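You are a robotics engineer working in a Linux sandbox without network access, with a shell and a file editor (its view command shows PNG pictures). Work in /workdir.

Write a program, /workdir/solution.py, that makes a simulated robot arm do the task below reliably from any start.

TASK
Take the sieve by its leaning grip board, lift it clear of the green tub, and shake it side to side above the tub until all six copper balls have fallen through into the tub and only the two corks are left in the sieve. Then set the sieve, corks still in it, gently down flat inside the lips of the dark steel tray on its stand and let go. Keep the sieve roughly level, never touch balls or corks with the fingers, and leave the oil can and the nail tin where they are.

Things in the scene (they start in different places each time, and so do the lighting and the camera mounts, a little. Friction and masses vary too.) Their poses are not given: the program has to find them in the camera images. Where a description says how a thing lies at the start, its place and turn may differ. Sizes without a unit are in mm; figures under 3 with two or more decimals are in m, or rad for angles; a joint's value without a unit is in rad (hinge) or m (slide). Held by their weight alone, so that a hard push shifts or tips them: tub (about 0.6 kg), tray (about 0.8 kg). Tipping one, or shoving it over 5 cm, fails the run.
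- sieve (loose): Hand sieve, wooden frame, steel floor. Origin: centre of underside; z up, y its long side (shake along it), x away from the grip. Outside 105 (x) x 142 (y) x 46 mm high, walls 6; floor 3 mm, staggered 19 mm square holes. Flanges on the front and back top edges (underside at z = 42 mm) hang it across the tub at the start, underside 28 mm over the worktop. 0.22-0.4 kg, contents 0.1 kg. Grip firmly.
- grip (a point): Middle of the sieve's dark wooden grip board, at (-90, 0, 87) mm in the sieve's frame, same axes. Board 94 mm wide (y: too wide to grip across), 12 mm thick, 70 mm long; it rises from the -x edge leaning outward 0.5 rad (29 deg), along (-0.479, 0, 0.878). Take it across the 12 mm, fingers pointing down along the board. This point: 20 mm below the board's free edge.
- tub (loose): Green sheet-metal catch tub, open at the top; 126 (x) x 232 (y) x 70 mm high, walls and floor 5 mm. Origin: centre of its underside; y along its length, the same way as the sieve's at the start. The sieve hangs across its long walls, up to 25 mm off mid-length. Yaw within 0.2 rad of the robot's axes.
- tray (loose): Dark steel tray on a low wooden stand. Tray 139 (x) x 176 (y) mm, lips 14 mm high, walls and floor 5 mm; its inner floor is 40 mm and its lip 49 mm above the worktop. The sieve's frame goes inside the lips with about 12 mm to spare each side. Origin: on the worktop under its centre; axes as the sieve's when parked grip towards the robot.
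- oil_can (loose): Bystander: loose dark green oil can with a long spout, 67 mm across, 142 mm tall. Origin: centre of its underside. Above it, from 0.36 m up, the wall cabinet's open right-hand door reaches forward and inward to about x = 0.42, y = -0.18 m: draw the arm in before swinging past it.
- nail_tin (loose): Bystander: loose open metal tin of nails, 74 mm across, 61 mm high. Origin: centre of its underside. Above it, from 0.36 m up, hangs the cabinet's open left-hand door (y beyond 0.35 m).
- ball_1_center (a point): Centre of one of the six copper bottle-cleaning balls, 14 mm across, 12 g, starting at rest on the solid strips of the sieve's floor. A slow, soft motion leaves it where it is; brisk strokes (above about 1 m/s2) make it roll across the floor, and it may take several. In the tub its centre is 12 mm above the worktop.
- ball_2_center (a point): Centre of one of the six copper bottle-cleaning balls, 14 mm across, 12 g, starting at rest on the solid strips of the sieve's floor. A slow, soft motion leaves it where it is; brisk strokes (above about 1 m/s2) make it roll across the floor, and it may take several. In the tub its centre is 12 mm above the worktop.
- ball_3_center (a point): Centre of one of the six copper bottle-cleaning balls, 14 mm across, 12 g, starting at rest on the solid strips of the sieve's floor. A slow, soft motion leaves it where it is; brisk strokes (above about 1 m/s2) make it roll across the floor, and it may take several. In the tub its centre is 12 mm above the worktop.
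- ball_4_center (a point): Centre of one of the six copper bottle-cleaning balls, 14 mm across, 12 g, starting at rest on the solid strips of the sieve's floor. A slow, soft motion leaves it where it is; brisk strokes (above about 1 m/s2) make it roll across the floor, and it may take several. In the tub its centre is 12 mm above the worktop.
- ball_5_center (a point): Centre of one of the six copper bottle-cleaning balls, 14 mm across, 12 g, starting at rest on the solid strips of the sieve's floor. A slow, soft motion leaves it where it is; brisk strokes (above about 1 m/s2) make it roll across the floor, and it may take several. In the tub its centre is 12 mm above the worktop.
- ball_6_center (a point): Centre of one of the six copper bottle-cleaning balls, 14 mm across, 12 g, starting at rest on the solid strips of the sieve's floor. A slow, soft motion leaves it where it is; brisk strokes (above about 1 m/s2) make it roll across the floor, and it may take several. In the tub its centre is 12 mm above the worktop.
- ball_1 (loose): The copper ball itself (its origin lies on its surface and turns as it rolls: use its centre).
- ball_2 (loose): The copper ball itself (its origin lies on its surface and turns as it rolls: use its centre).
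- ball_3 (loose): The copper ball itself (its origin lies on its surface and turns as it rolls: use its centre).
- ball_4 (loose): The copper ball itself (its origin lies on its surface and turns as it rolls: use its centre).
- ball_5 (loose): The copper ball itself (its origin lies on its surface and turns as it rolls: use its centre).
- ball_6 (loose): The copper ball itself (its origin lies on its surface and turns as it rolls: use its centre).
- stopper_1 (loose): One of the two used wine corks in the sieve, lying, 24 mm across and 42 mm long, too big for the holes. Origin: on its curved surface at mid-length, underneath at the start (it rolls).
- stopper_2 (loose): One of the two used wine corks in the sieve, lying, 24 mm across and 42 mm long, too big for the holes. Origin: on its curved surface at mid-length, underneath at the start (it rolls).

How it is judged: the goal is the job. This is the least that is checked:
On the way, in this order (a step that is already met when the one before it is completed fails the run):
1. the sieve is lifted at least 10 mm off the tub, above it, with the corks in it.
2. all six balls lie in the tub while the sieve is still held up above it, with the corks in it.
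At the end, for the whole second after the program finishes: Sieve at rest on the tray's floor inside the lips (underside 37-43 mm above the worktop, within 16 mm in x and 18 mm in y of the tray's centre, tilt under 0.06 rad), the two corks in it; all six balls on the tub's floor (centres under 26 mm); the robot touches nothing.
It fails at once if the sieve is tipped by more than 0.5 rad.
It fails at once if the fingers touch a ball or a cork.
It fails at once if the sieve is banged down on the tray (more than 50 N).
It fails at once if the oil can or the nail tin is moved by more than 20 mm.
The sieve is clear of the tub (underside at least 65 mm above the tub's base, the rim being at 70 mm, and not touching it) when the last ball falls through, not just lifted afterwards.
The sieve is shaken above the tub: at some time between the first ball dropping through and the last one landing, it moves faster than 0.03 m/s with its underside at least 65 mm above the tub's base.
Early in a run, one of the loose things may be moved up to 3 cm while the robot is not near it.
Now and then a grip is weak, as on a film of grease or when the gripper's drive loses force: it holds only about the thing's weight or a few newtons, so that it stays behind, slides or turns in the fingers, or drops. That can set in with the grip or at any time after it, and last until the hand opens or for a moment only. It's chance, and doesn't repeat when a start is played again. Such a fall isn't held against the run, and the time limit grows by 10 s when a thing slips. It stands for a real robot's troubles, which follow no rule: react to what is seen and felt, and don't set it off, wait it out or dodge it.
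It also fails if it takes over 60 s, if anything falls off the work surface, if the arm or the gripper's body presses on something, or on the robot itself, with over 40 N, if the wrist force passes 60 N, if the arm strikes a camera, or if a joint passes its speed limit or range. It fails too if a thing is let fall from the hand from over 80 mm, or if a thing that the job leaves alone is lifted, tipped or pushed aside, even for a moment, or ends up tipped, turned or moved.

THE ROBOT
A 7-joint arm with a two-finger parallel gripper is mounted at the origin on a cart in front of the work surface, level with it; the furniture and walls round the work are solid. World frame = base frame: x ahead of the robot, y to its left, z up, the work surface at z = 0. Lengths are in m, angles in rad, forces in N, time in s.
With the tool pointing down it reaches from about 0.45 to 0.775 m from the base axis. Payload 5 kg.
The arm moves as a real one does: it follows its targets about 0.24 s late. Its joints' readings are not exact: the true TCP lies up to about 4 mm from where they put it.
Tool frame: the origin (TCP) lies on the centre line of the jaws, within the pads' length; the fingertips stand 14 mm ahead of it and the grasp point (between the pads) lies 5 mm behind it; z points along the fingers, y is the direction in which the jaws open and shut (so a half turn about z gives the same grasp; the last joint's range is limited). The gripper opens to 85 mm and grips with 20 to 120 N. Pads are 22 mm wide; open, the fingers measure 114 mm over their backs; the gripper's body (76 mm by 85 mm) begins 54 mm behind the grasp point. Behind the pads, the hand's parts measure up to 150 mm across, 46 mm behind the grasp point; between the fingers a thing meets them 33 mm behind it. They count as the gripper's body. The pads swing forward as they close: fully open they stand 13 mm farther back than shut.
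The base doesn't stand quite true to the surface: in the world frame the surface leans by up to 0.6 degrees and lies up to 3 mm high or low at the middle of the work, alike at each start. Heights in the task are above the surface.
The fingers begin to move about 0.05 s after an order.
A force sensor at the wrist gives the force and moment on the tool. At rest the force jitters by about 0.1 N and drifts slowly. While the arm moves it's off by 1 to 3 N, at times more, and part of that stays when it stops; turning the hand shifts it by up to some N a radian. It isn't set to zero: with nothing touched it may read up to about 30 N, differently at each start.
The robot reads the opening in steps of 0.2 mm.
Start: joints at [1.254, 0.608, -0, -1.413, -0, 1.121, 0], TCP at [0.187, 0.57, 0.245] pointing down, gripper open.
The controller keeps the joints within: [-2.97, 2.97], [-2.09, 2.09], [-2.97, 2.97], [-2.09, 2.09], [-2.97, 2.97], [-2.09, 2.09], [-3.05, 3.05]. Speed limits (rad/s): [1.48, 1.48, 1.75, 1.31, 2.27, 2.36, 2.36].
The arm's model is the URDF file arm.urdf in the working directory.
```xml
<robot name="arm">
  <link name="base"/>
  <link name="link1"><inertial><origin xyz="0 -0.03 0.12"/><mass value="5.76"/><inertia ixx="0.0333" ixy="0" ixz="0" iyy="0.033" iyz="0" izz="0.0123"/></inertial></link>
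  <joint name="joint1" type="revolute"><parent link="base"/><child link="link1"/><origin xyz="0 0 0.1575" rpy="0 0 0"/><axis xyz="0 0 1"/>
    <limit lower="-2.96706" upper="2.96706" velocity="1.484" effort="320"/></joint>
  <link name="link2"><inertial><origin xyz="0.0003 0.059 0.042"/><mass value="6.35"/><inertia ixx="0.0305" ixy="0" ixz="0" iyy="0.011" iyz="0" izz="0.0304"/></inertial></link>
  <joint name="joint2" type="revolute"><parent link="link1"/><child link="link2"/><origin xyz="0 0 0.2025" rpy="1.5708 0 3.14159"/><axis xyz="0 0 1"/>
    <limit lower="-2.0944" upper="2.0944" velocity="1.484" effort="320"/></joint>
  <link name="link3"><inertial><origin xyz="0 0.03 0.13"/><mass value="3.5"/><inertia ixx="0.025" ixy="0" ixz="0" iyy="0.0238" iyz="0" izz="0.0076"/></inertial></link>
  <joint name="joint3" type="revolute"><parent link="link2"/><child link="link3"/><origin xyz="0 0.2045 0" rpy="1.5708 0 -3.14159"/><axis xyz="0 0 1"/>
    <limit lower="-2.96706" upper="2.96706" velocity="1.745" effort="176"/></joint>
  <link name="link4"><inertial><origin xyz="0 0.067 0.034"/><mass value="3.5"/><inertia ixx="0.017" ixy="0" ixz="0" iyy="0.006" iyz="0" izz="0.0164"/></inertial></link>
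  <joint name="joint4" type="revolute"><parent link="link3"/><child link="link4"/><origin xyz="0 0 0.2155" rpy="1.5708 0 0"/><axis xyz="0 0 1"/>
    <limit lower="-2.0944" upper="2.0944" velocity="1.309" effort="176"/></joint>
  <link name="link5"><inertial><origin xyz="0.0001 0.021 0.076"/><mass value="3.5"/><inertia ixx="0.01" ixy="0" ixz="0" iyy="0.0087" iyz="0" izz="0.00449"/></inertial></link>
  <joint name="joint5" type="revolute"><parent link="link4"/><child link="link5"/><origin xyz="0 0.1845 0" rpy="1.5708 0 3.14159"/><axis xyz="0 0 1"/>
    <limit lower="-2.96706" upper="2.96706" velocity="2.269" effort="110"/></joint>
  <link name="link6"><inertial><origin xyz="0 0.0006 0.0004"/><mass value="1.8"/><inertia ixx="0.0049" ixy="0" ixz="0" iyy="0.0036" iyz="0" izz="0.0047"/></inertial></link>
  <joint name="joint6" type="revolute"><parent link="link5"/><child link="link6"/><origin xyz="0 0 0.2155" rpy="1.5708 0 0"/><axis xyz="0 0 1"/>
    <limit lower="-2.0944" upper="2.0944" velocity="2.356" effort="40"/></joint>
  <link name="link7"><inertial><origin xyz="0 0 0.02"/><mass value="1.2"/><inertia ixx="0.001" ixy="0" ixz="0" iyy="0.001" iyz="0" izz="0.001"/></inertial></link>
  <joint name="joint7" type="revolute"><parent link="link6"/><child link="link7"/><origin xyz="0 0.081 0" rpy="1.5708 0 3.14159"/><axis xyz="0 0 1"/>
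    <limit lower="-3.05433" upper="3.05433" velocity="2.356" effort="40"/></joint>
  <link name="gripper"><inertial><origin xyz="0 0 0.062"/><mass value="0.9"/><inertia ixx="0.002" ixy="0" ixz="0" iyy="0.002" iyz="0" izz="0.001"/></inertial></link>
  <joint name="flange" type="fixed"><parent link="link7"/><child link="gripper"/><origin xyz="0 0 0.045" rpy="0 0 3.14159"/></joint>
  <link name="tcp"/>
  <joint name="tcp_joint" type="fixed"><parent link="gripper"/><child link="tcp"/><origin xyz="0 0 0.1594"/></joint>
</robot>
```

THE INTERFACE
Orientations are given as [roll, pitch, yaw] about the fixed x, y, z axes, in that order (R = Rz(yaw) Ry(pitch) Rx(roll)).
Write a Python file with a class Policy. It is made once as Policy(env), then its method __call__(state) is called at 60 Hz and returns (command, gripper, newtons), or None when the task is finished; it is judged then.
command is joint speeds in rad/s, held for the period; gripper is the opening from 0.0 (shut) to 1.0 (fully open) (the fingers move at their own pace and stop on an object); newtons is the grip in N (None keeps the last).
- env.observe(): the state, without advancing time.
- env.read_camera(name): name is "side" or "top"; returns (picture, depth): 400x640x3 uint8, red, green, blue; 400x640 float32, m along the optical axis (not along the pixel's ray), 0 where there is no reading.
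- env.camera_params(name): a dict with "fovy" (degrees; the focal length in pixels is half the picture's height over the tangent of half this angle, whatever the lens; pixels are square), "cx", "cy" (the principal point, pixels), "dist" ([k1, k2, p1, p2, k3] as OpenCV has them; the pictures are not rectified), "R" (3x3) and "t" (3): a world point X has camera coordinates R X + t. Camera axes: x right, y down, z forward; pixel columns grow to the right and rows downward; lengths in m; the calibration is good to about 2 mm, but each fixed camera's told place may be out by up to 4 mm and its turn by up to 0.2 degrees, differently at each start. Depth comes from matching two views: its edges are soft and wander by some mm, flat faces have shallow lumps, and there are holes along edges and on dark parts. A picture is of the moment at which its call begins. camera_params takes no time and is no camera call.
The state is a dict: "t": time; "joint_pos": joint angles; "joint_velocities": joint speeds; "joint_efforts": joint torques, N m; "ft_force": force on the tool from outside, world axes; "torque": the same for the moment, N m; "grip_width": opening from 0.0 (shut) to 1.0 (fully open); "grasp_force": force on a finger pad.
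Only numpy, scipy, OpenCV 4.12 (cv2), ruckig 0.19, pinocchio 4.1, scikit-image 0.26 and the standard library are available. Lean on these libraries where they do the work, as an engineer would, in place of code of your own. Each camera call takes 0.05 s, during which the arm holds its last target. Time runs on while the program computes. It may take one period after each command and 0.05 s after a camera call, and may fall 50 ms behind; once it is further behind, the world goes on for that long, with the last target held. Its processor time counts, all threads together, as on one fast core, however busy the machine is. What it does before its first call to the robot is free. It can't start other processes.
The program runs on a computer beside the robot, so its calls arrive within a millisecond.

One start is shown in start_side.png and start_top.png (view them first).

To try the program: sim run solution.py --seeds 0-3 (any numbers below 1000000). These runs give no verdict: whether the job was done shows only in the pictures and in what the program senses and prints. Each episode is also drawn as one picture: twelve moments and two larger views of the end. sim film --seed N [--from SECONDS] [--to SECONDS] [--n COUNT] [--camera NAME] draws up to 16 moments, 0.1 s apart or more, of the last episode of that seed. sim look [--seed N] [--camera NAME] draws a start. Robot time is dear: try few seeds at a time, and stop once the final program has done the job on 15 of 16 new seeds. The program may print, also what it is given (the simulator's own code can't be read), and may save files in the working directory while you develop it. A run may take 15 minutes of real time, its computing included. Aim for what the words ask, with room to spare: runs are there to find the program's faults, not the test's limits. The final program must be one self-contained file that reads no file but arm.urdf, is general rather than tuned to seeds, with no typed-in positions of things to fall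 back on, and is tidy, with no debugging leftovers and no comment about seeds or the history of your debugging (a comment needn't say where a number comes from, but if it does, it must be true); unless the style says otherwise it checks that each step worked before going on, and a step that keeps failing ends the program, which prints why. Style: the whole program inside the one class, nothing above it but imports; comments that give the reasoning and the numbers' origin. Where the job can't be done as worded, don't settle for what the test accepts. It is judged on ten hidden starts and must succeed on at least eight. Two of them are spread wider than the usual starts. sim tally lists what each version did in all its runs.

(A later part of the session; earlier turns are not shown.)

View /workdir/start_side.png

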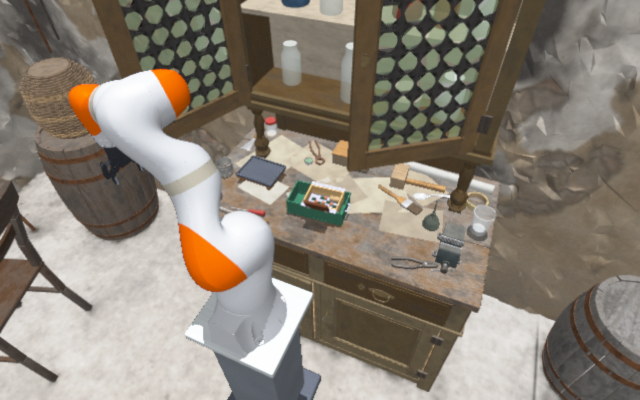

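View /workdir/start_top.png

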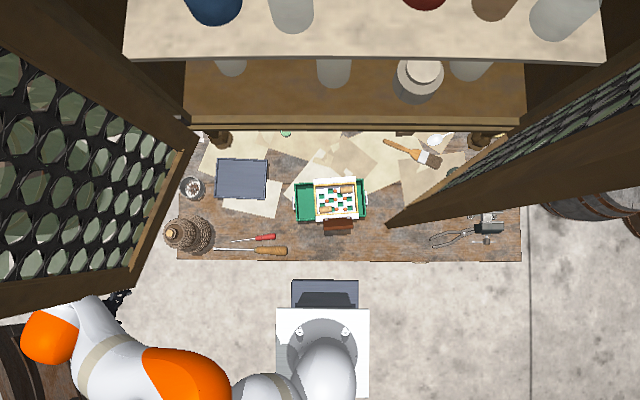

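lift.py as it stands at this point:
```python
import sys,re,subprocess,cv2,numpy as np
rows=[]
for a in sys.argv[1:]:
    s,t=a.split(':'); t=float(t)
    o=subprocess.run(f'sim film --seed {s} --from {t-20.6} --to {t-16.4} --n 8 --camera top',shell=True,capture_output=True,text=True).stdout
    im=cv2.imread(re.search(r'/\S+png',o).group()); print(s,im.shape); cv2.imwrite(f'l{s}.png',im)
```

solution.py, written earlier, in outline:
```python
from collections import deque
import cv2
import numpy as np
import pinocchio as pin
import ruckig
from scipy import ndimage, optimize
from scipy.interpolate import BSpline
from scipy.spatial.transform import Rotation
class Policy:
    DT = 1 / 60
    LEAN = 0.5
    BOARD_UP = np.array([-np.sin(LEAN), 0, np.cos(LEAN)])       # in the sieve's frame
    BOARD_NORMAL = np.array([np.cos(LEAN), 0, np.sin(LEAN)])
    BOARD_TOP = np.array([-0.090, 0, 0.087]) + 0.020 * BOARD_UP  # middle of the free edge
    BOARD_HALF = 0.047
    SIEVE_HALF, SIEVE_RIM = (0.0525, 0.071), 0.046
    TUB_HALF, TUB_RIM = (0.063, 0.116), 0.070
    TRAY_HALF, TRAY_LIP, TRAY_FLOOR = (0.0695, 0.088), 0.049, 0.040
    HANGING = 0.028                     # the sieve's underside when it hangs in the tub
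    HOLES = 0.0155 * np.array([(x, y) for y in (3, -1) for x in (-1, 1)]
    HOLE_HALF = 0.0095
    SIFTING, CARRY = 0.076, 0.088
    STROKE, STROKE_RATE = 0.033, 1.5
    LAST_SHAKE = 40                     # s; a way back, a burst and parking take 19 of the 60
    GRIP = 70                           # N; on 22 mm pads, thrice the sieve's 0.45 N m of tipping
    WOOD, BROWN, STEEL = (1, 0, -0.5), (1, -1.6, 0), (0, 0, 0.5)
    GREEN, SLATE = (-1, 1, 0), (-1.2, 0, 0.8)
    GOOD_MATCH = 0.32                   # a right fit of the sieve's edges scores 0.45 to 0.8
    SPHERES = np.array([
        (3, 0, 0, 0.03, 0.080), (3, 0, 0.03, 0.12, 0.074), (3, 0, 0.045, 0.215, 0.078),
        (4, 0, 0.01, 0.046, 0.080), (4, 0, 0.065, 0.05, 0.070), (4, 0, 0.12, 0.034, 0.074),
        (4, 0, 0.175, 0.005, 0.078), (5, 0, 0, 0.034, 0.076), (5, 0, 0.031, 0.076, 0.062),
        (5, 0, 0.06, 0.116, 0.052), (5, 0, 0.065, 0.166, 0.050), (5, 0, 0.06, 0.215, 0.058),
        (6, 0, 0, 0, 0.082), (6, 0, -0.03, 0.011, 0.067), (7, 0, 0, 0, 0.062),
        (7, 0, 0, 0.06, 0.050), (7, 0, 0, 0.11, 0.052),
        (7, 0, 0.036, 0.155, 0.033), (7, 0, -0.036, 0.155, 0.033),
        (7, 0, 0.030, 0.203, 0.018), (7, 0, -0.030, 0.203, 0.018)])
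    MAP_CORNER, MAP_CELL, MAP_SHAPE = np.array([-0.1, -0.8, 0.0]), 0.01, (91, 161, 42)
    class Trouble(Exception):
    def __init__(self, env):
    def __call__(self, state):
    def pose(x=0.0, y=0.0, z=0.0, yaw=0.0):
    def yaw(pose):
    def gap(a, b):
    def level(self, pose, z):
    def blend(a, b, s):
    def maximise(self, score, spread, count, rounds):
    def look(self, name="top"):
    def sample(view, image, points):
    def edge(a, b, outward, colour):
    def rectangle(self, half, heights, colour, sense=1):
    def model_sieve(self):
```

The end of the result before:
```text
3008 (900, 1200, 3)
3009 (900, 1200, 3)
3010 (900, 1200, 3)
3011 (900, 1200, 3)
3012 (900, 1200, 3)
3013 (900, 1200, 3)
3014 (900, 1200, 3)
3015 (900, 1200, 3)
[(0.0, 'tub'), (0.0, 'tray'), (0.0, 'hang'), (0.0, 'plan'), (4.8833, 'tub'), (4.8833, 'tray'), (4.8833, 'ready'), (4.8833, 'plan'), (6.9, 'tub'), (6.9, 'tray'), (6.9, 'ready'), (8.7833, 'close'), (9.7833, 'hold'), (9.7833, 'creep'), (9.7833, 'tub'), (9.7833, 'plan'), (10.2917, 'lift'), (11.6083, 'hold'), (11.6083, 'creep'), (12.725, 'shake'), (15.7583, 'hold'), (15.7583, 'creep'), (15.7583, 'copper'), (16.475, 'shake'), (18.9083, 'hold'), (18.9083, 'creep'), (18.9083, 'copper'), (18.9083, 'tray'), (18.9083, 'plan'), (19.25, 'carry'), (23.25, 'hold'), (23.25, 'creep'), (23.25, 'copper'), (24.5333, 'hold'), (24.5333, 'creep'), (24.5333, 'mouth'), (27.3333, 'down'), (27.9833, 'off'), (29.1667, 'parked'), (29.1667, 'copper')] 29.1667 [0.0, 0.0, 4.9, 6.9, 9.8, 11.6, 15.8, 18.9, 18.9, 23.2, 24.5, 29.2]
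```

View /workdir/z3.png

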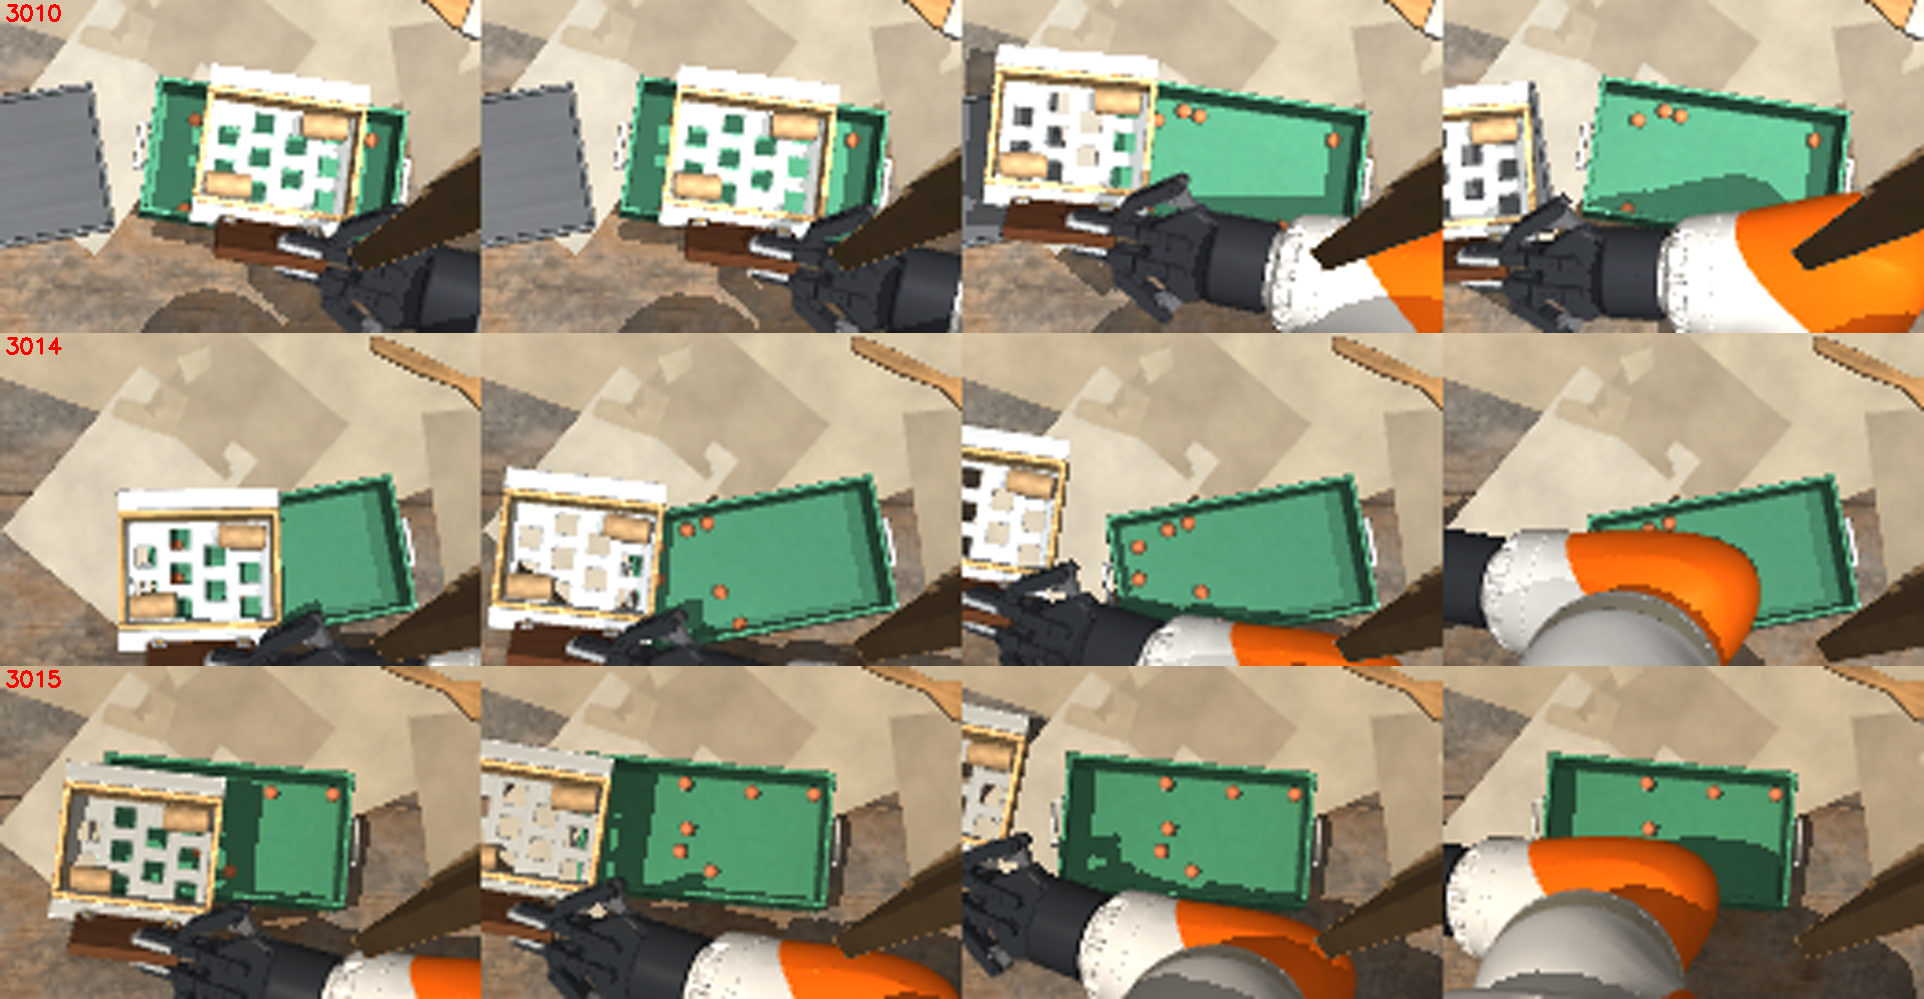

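```bash
cd /workdir && rm l30*.png; cat > lift.py <<'E'
import sys,re,subprocess,cv2,numpy as np
rows=[]
for a in sys.argv[1:]:
    s,t,cx,cy=a.split(':'); t=float(t); cx=int(cx); cy=int(cy); r=[]
    for k in (0,3.2):
        o=subprocess.run(f'sim film --seed {s} --from {t+k} --to {t+k+2.4} --n 4 --camera top',shell=True,capture_output=True,text=True).stdout
        im=cv2.imread(re.search(r'/\S+png',o).group())
        r+=[im[y+cy-30:y+cy+30,x+cx-35:x+cx+35] for y in(0,450) for x in(0,600)]
    r=cv2.resize(np.hstack(r),None,fx=3.5,fy=3.5,interpolation=cv2.INTER_CUBIC); cv2.putText(r,f'{s} from {t}',(5,20),0,.7,(0,0,255),2); rows.append(r)
cv2.imwrite('z2.png',np.vstack(rows))
E
python3 lift.py 3008:8:269:207 3009:9:241:217 3010:8:335:210 3011:8.5:252:208 3012:8:333:205 3013:8:293:210 3014:8.5:332:230 3015:8:322:215
```

View /workdir/z2.png

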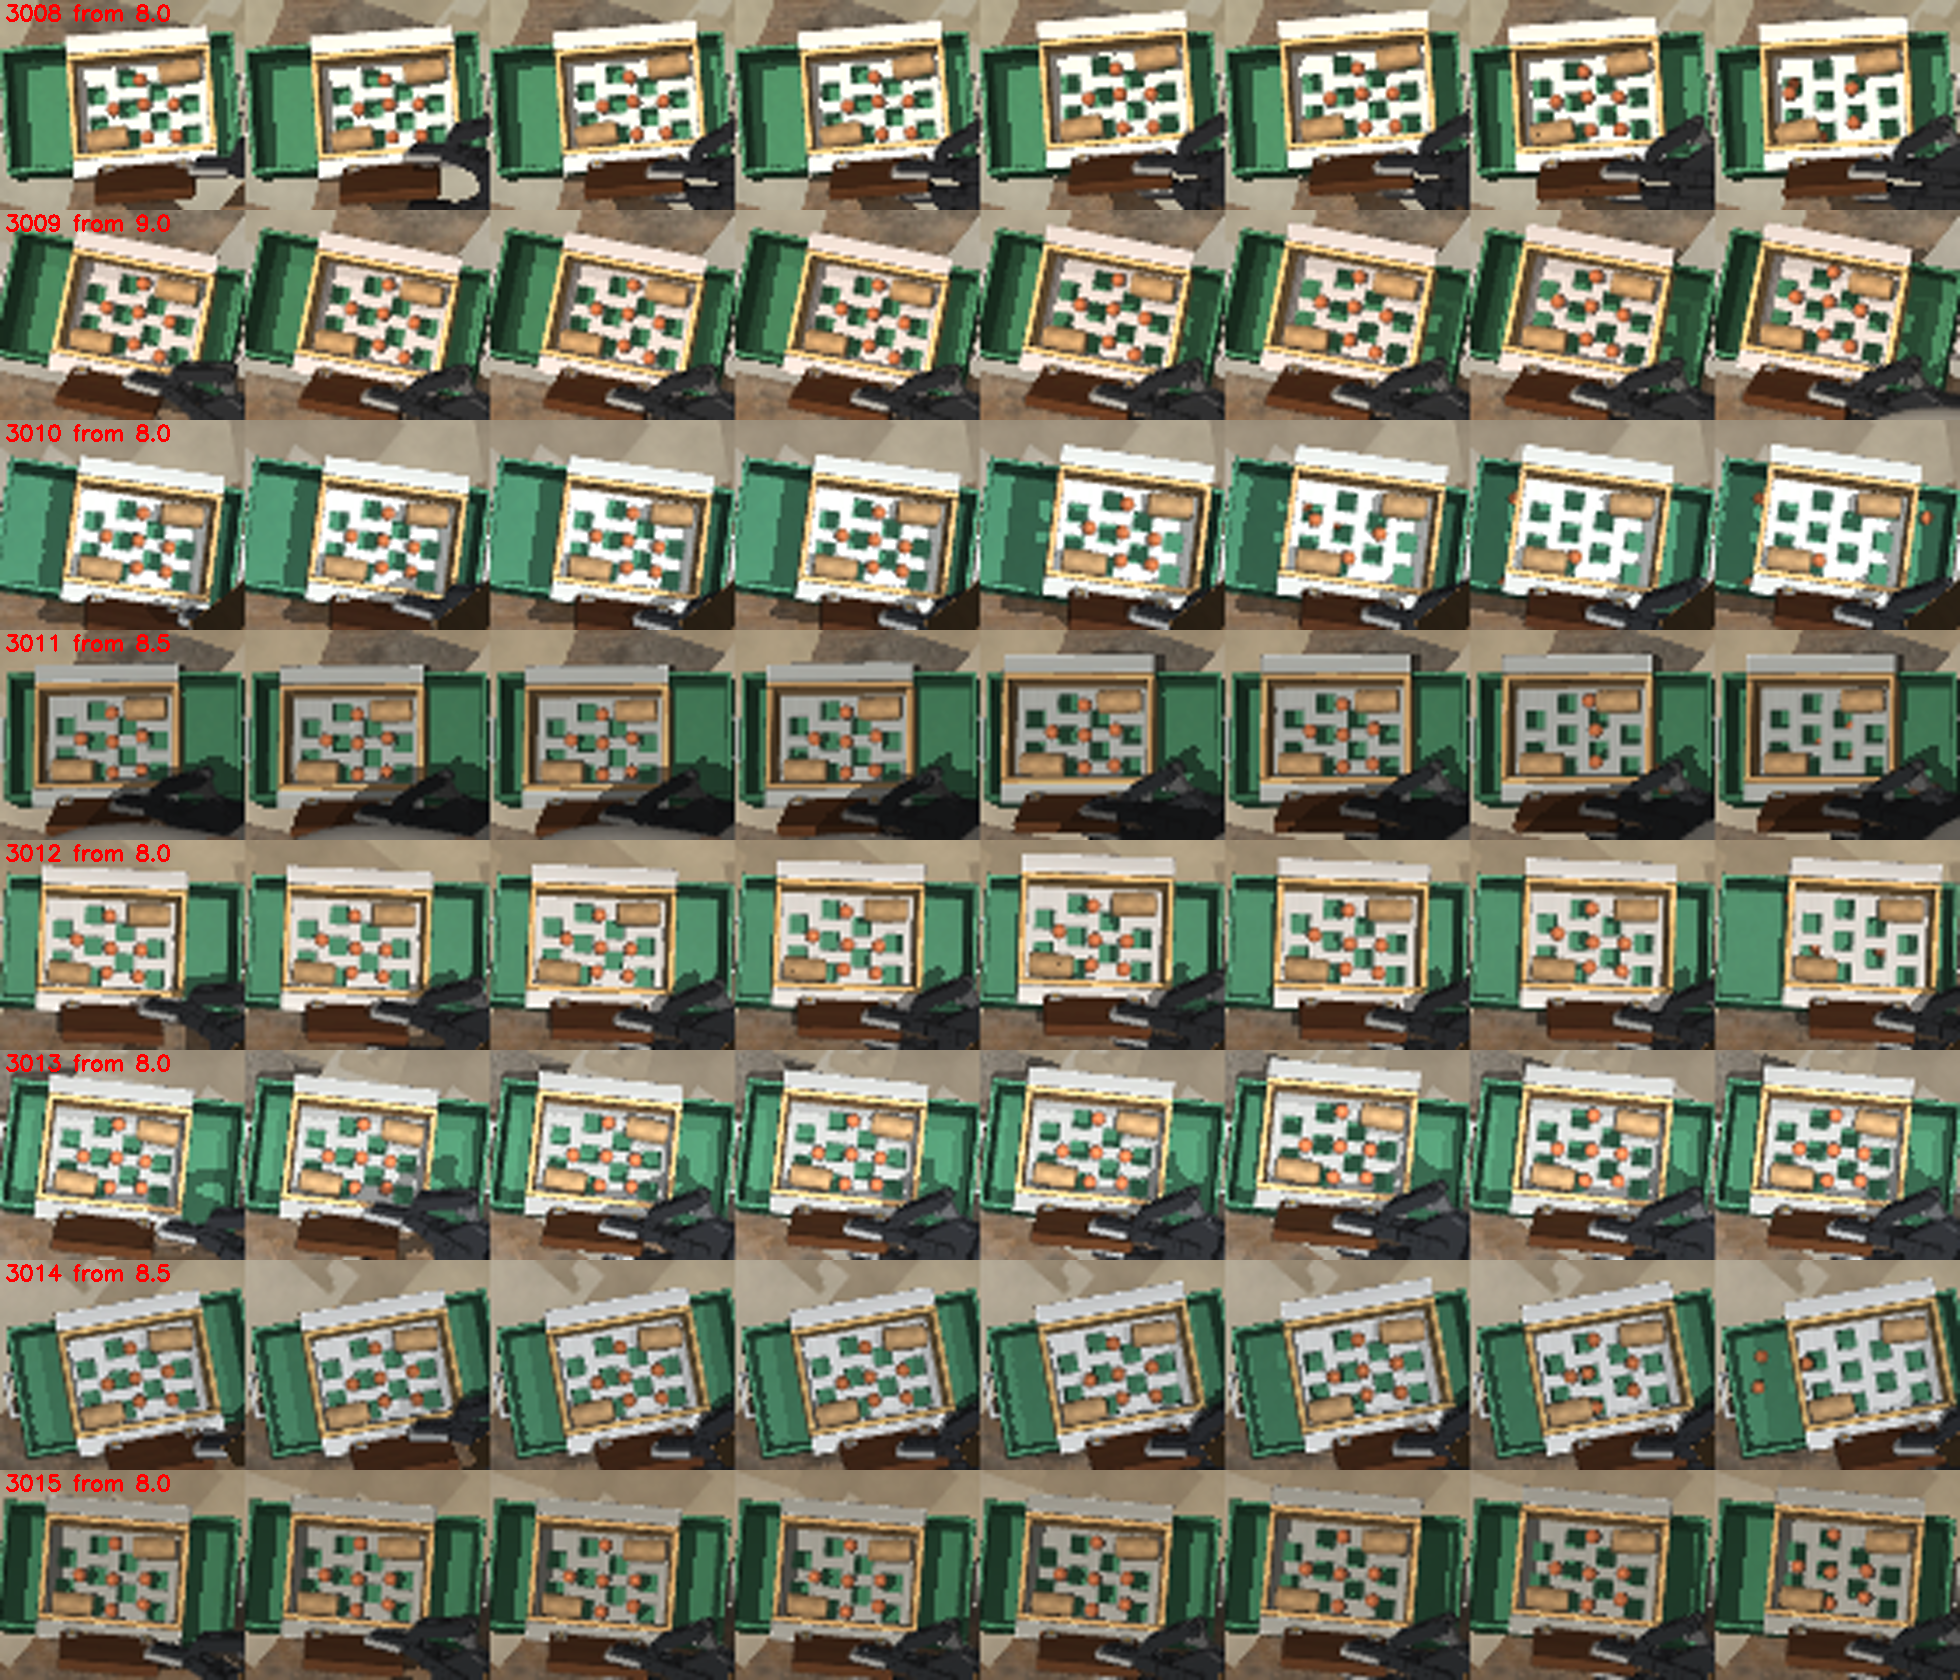

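```bash
cd /workdir && sim tally | cut -c1-150; python3 lift.py 3008:14.4:269:207 3009:15.4:241:217 3010:14.4:335:210 3011:14.9:252:208 3012:14.4:333:205 3013:14.4:293:210 3014:14.9:332:230 3015:14.4:322:215
python3 - <<'E'
import pickle,glob,os,numpy as np
from solution import Policy
p=Policy(None); np.set_printoptions(linewidth=250,precision=1,suppress=True)
for f in sorted(glob.glob('logs/*.pkl'),key=os.path.getmtime)[-8:]:
    d=pickle.load(open(f,'rb')); L=d['log']; m=d['marks']
    t0=[t for t,k in m if k=='close'][-1]; t1=[t for t,k in m if k=='lift'][-1]
    ts=np.arange(t0,t1+1.2,.15); i=np.searchsorted(L[:,0],ts)
    z=np.array([p.tcp(q)[2,3] for q in L[i,1:8]])
    print(f,'lift at',round(t1-t0,2)); print(' Fz',np.array([L[k-3:k+1,17].mean() for k in i])-L[i[0]-3:i[0]+1,17].mean()); print(' dz',1e3*(z-z[0]))
E
```

View /workdir/z2.png

```text
versions 1-3: 28 runs
version 4, dev.py: 4 runs, on seeds 2-5; peak wrist force 9 N, highest fall 76 mm, largest shift of a thing to be left alone 0 mm
version 5, dev.py: 6 runs, on seeds 6-11; peak wrist force 17 N, highest fall 81 mm, largest shift of a thing to be left alone 0 mm
version 6, dev.py: 1 runs, on seeds 10; peak wrist force 7 N, highest fall 45 mm, largest shift of a thing to be left alone 0 mm
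version 7, dev.py: 4 runs, on seeds 12-15; peak wrist force 13 N, highest fall 87 mm, largest shift of a thing to be left alone 0 mm
version 8, dev.py: 4 runs, on seeds 16-19; peak wrist force 9 N, highest fall 86 mm, largest shift of a thing to be left alone 0 mm
version 9, dev.py: 4 runs, on seeds 20-23; peak wrist force 10 N, highest fall 87 mm, largest shift of a thing to be left alone 0 mm
version 10, dev.py: 4 runs, on seeds 20-21,24-25; peak wrist force 9 N, highest fall 85 mm, largest shift of a thing to be left alone 0 mm
version 11, solution.py: 16 runs, on seeds 1000-1015; peak wrist force 18 N, highest fall 88 mm, largest shift of a thing to be left alone 0 mm
version 12, dev.py: 2 runs, on seeds 1012,1015; peak wrist force 16 N, highest fall 89 mm, largest shift of a thing to be left alone 0 mm
version 13, dev.py: 4 runs, on seeds 10,20-21,1012; peak wrist force 15 N, highest fall 71 mm, largest shift of a thing to be left alone 0 mm
version 14, solution.py: 8 runs, on seeds 2000-2007; peak wrist force 10 N, highest fall 80 mm, largest shift of a thing to be left alone 0 mm
version 15, solution.py as it stands: 16 runs, on seeds 3000-3015; peak wrist force 11 N, highest fall 87 mm, largest shift of a thing to be left alon
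logs/64456963.pkl lift at 2.07
 Fz [ 0.   0.1  0.2  0.3 10.1  8.7  7.7 -0.9 -2.8 -2.2 -1.  -0.3 -0.3 -0.3  0.  -1.7 -5.2 -5.3 -4.7 -5.  -3.9 -4.2]
 dz [ 0.  -0.4 -0.6 -0.6 -0.1 -0.1 -0.1  0.2  0.3  0.2  0.1  0.1  0.1  0.1  0.1  0.2  2.2  9.3 20.3 32.9 43.9 50.2]
logs/71786403.pkl lift at 1.42
 Fz [ 0.  -0.   0.   0.  -2.2 -2.1 -2.  -1.9 -1.9 -1.9 -2.  -3.5 -5.1 -5.1 -4.7 -4.4 -4.  -4.1]
 dz [ 0.  -0.1 -0.1 -0.2 -0.3 -0.3 -0.3 -0.3 -0.3 -0.3 -0.3  0.1  3.7 12.3 24.  36.5 46.1 50.8]
logs/44354899.pkl lift at 1.27
 Fz [ 0.  -0.   0.  -0.9 -4.5 -4.5 -4.5 -4.5 -4.5 -4.6 -4.8 -5.4 -5.4 -4.9 -4.7 -4.1 -4.2]
 dz [ 0.  -0.3 -0.4 -0.5 -0.6 -0.7 -0.7 -0.7 -0.7 -0.7 -0.3  2.8 11.  22.5 35.  45.1 50.3]
logs/99911833.pkl lift at 1.86
 Fz [ 0.   0.1  0.1  0.2  9.   7.5  5.8 -1.2 -1.8 -0.   2.   2.4  2.4  2.4 -2.6 -4.5 -4.4 -4.3 -4.4 -3.4 -3.4]
 dz [ 0.  -0.3 -0.4 -0.4 -0.1 -0.1 -0.   0.3  0.3  0.2  0.2  0.2  0.2  0.2  0.5  4.1 12.7 24.5 37.  46.6 51.4]
logs/58220709.pkl lift at 1.84
 Fz [ 0.   0.   0.1 -1.  -4.3 -2.7 -1.8  0.9 -0.7 -1.8 -2.2 -2.3 -2.3 -2.4 -3.9 -5.2 -5.1 -4.6 -4.1 -3.8 -4.1]
 dz [ 0.  -0.2 -0.3 -0.4 -0.6 -0.5 -0.5 -0.8 -0.8 -0.8 -0.8 -0.8 -0.8 -0.8 -0.2  4.  13.1 25.1 36.6 44.1 47.3]
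logs/88850085.pkl lift at 1.18
 Fz [ 0.   0.2  0.1  0.2  0.5  0.7  1.   1.1  1.1 -0.4 -4.6 -4.3 -4.6 -4.2 -3.6 -3.8]
 dz [ 0.  -0.4 -0.6 -0.6 -0.6 -0.6 -0.6 -0.6 -0.6 -0.5  1.1  7.5 18.3 30.5 40.8 46.3]
logs/58246382.pkl lift at 1.35
 Fz [ 0.  -0.  -0.2 -0.1 -0.2  0.   0.3  0.3  0.3  0.2 -0.5 -4.3 -4.9 -5.  -4.3 -3.5 -3.7 -4. ]
 dz [ 0.  -0.1 -0.1 -0.1 -0.1 -0.1 -0.1 -0.1 -0.1 -0.1 -0.1  1.2  7.1 17.5 29.7 40.3 46.1 48.4]
logs/56969189.pkl lift at 1.51
 Fz [ 0.   0.2  0.1  0.2 -0.9 -0.8 -0.8 -0.7 -0.7 -0.7 -0.7 -1.2 -4.2 -4.7 -4.8 -4.2 -4.1 -4.  -4.3]
 dz [ 0.  -0.1 -0.1 -0.1 -0.2 -0.2 -0.2 -0.2 -0.2 -0.2 -0.2 -0.2  0.8  6.1 16.1 28.2 39.2 45.8 48.3]
```

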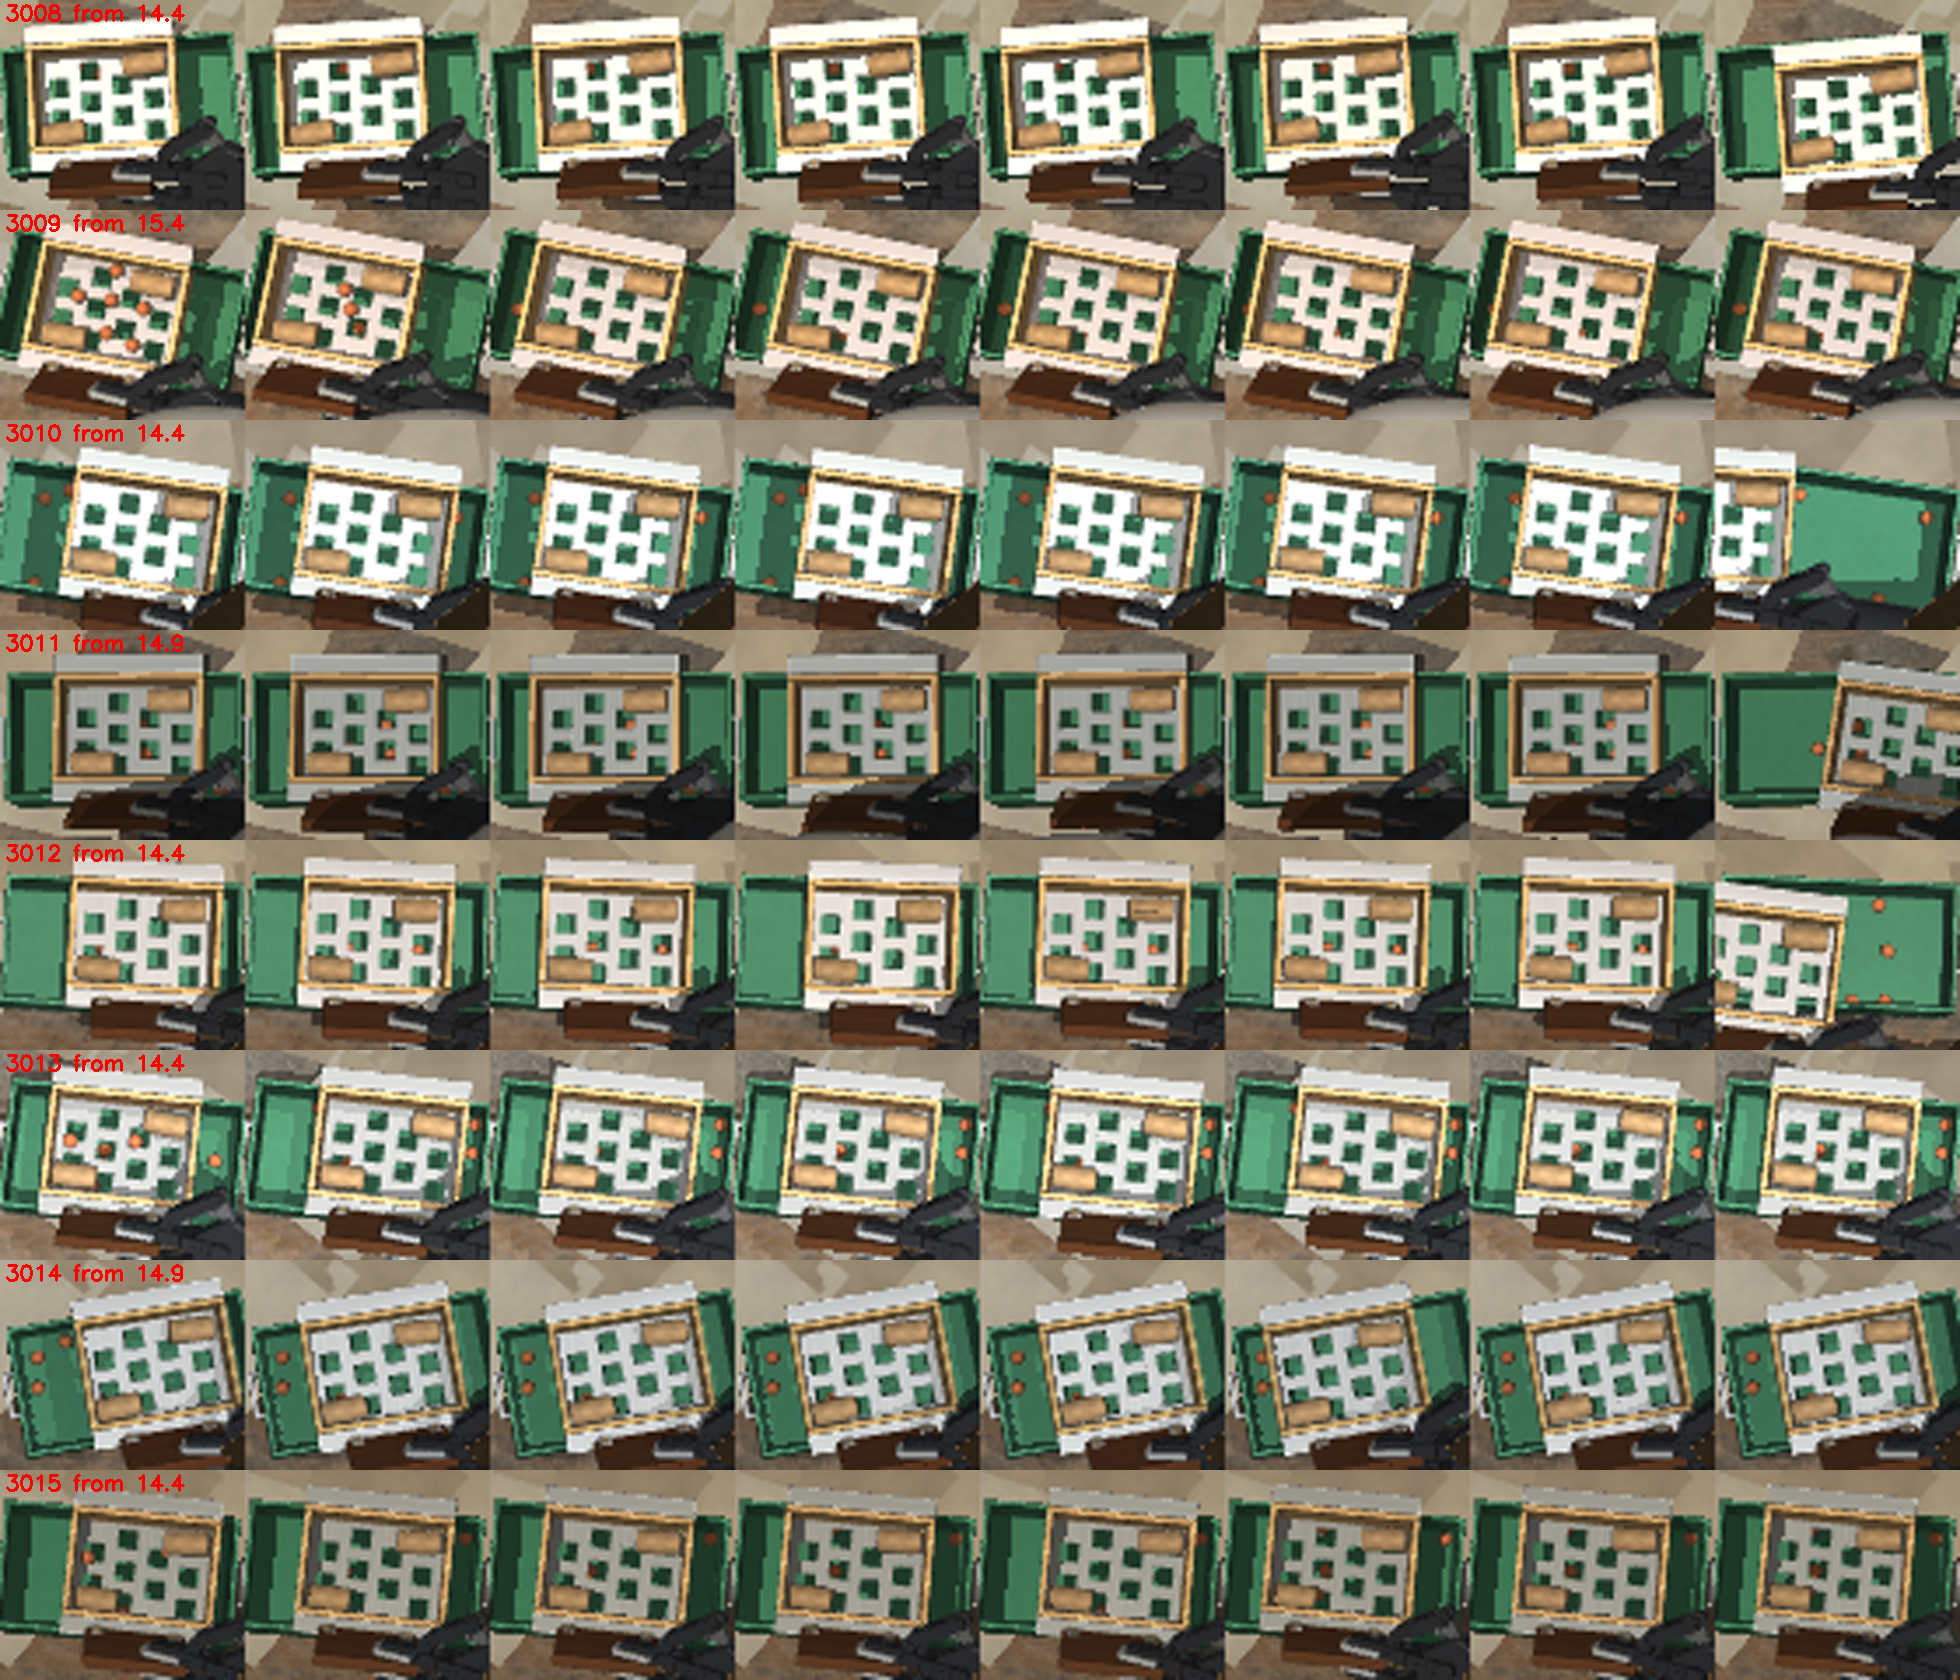

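```bash
cd /workdir && sim tally | tail -1; grep -nE "seed|mark\(|pickle|open\(|TODO|debug" solution.py; head -12 solution.py
```

```text
version 15, solution.py as it stands: 16 runs, on seeds 3000-3015; peak wrist force 11 N, highest fall 87 mm, largest shift of a thing to be left alone 0 mm
from collections import deque

import cv2
import numpy as np
import pinocchio as pin
import ruckig
from scipy import ndimage, optimize
from scipy.interpolate import BSpline
from scipy.spatial.transform import Rotation


class Policy:
```

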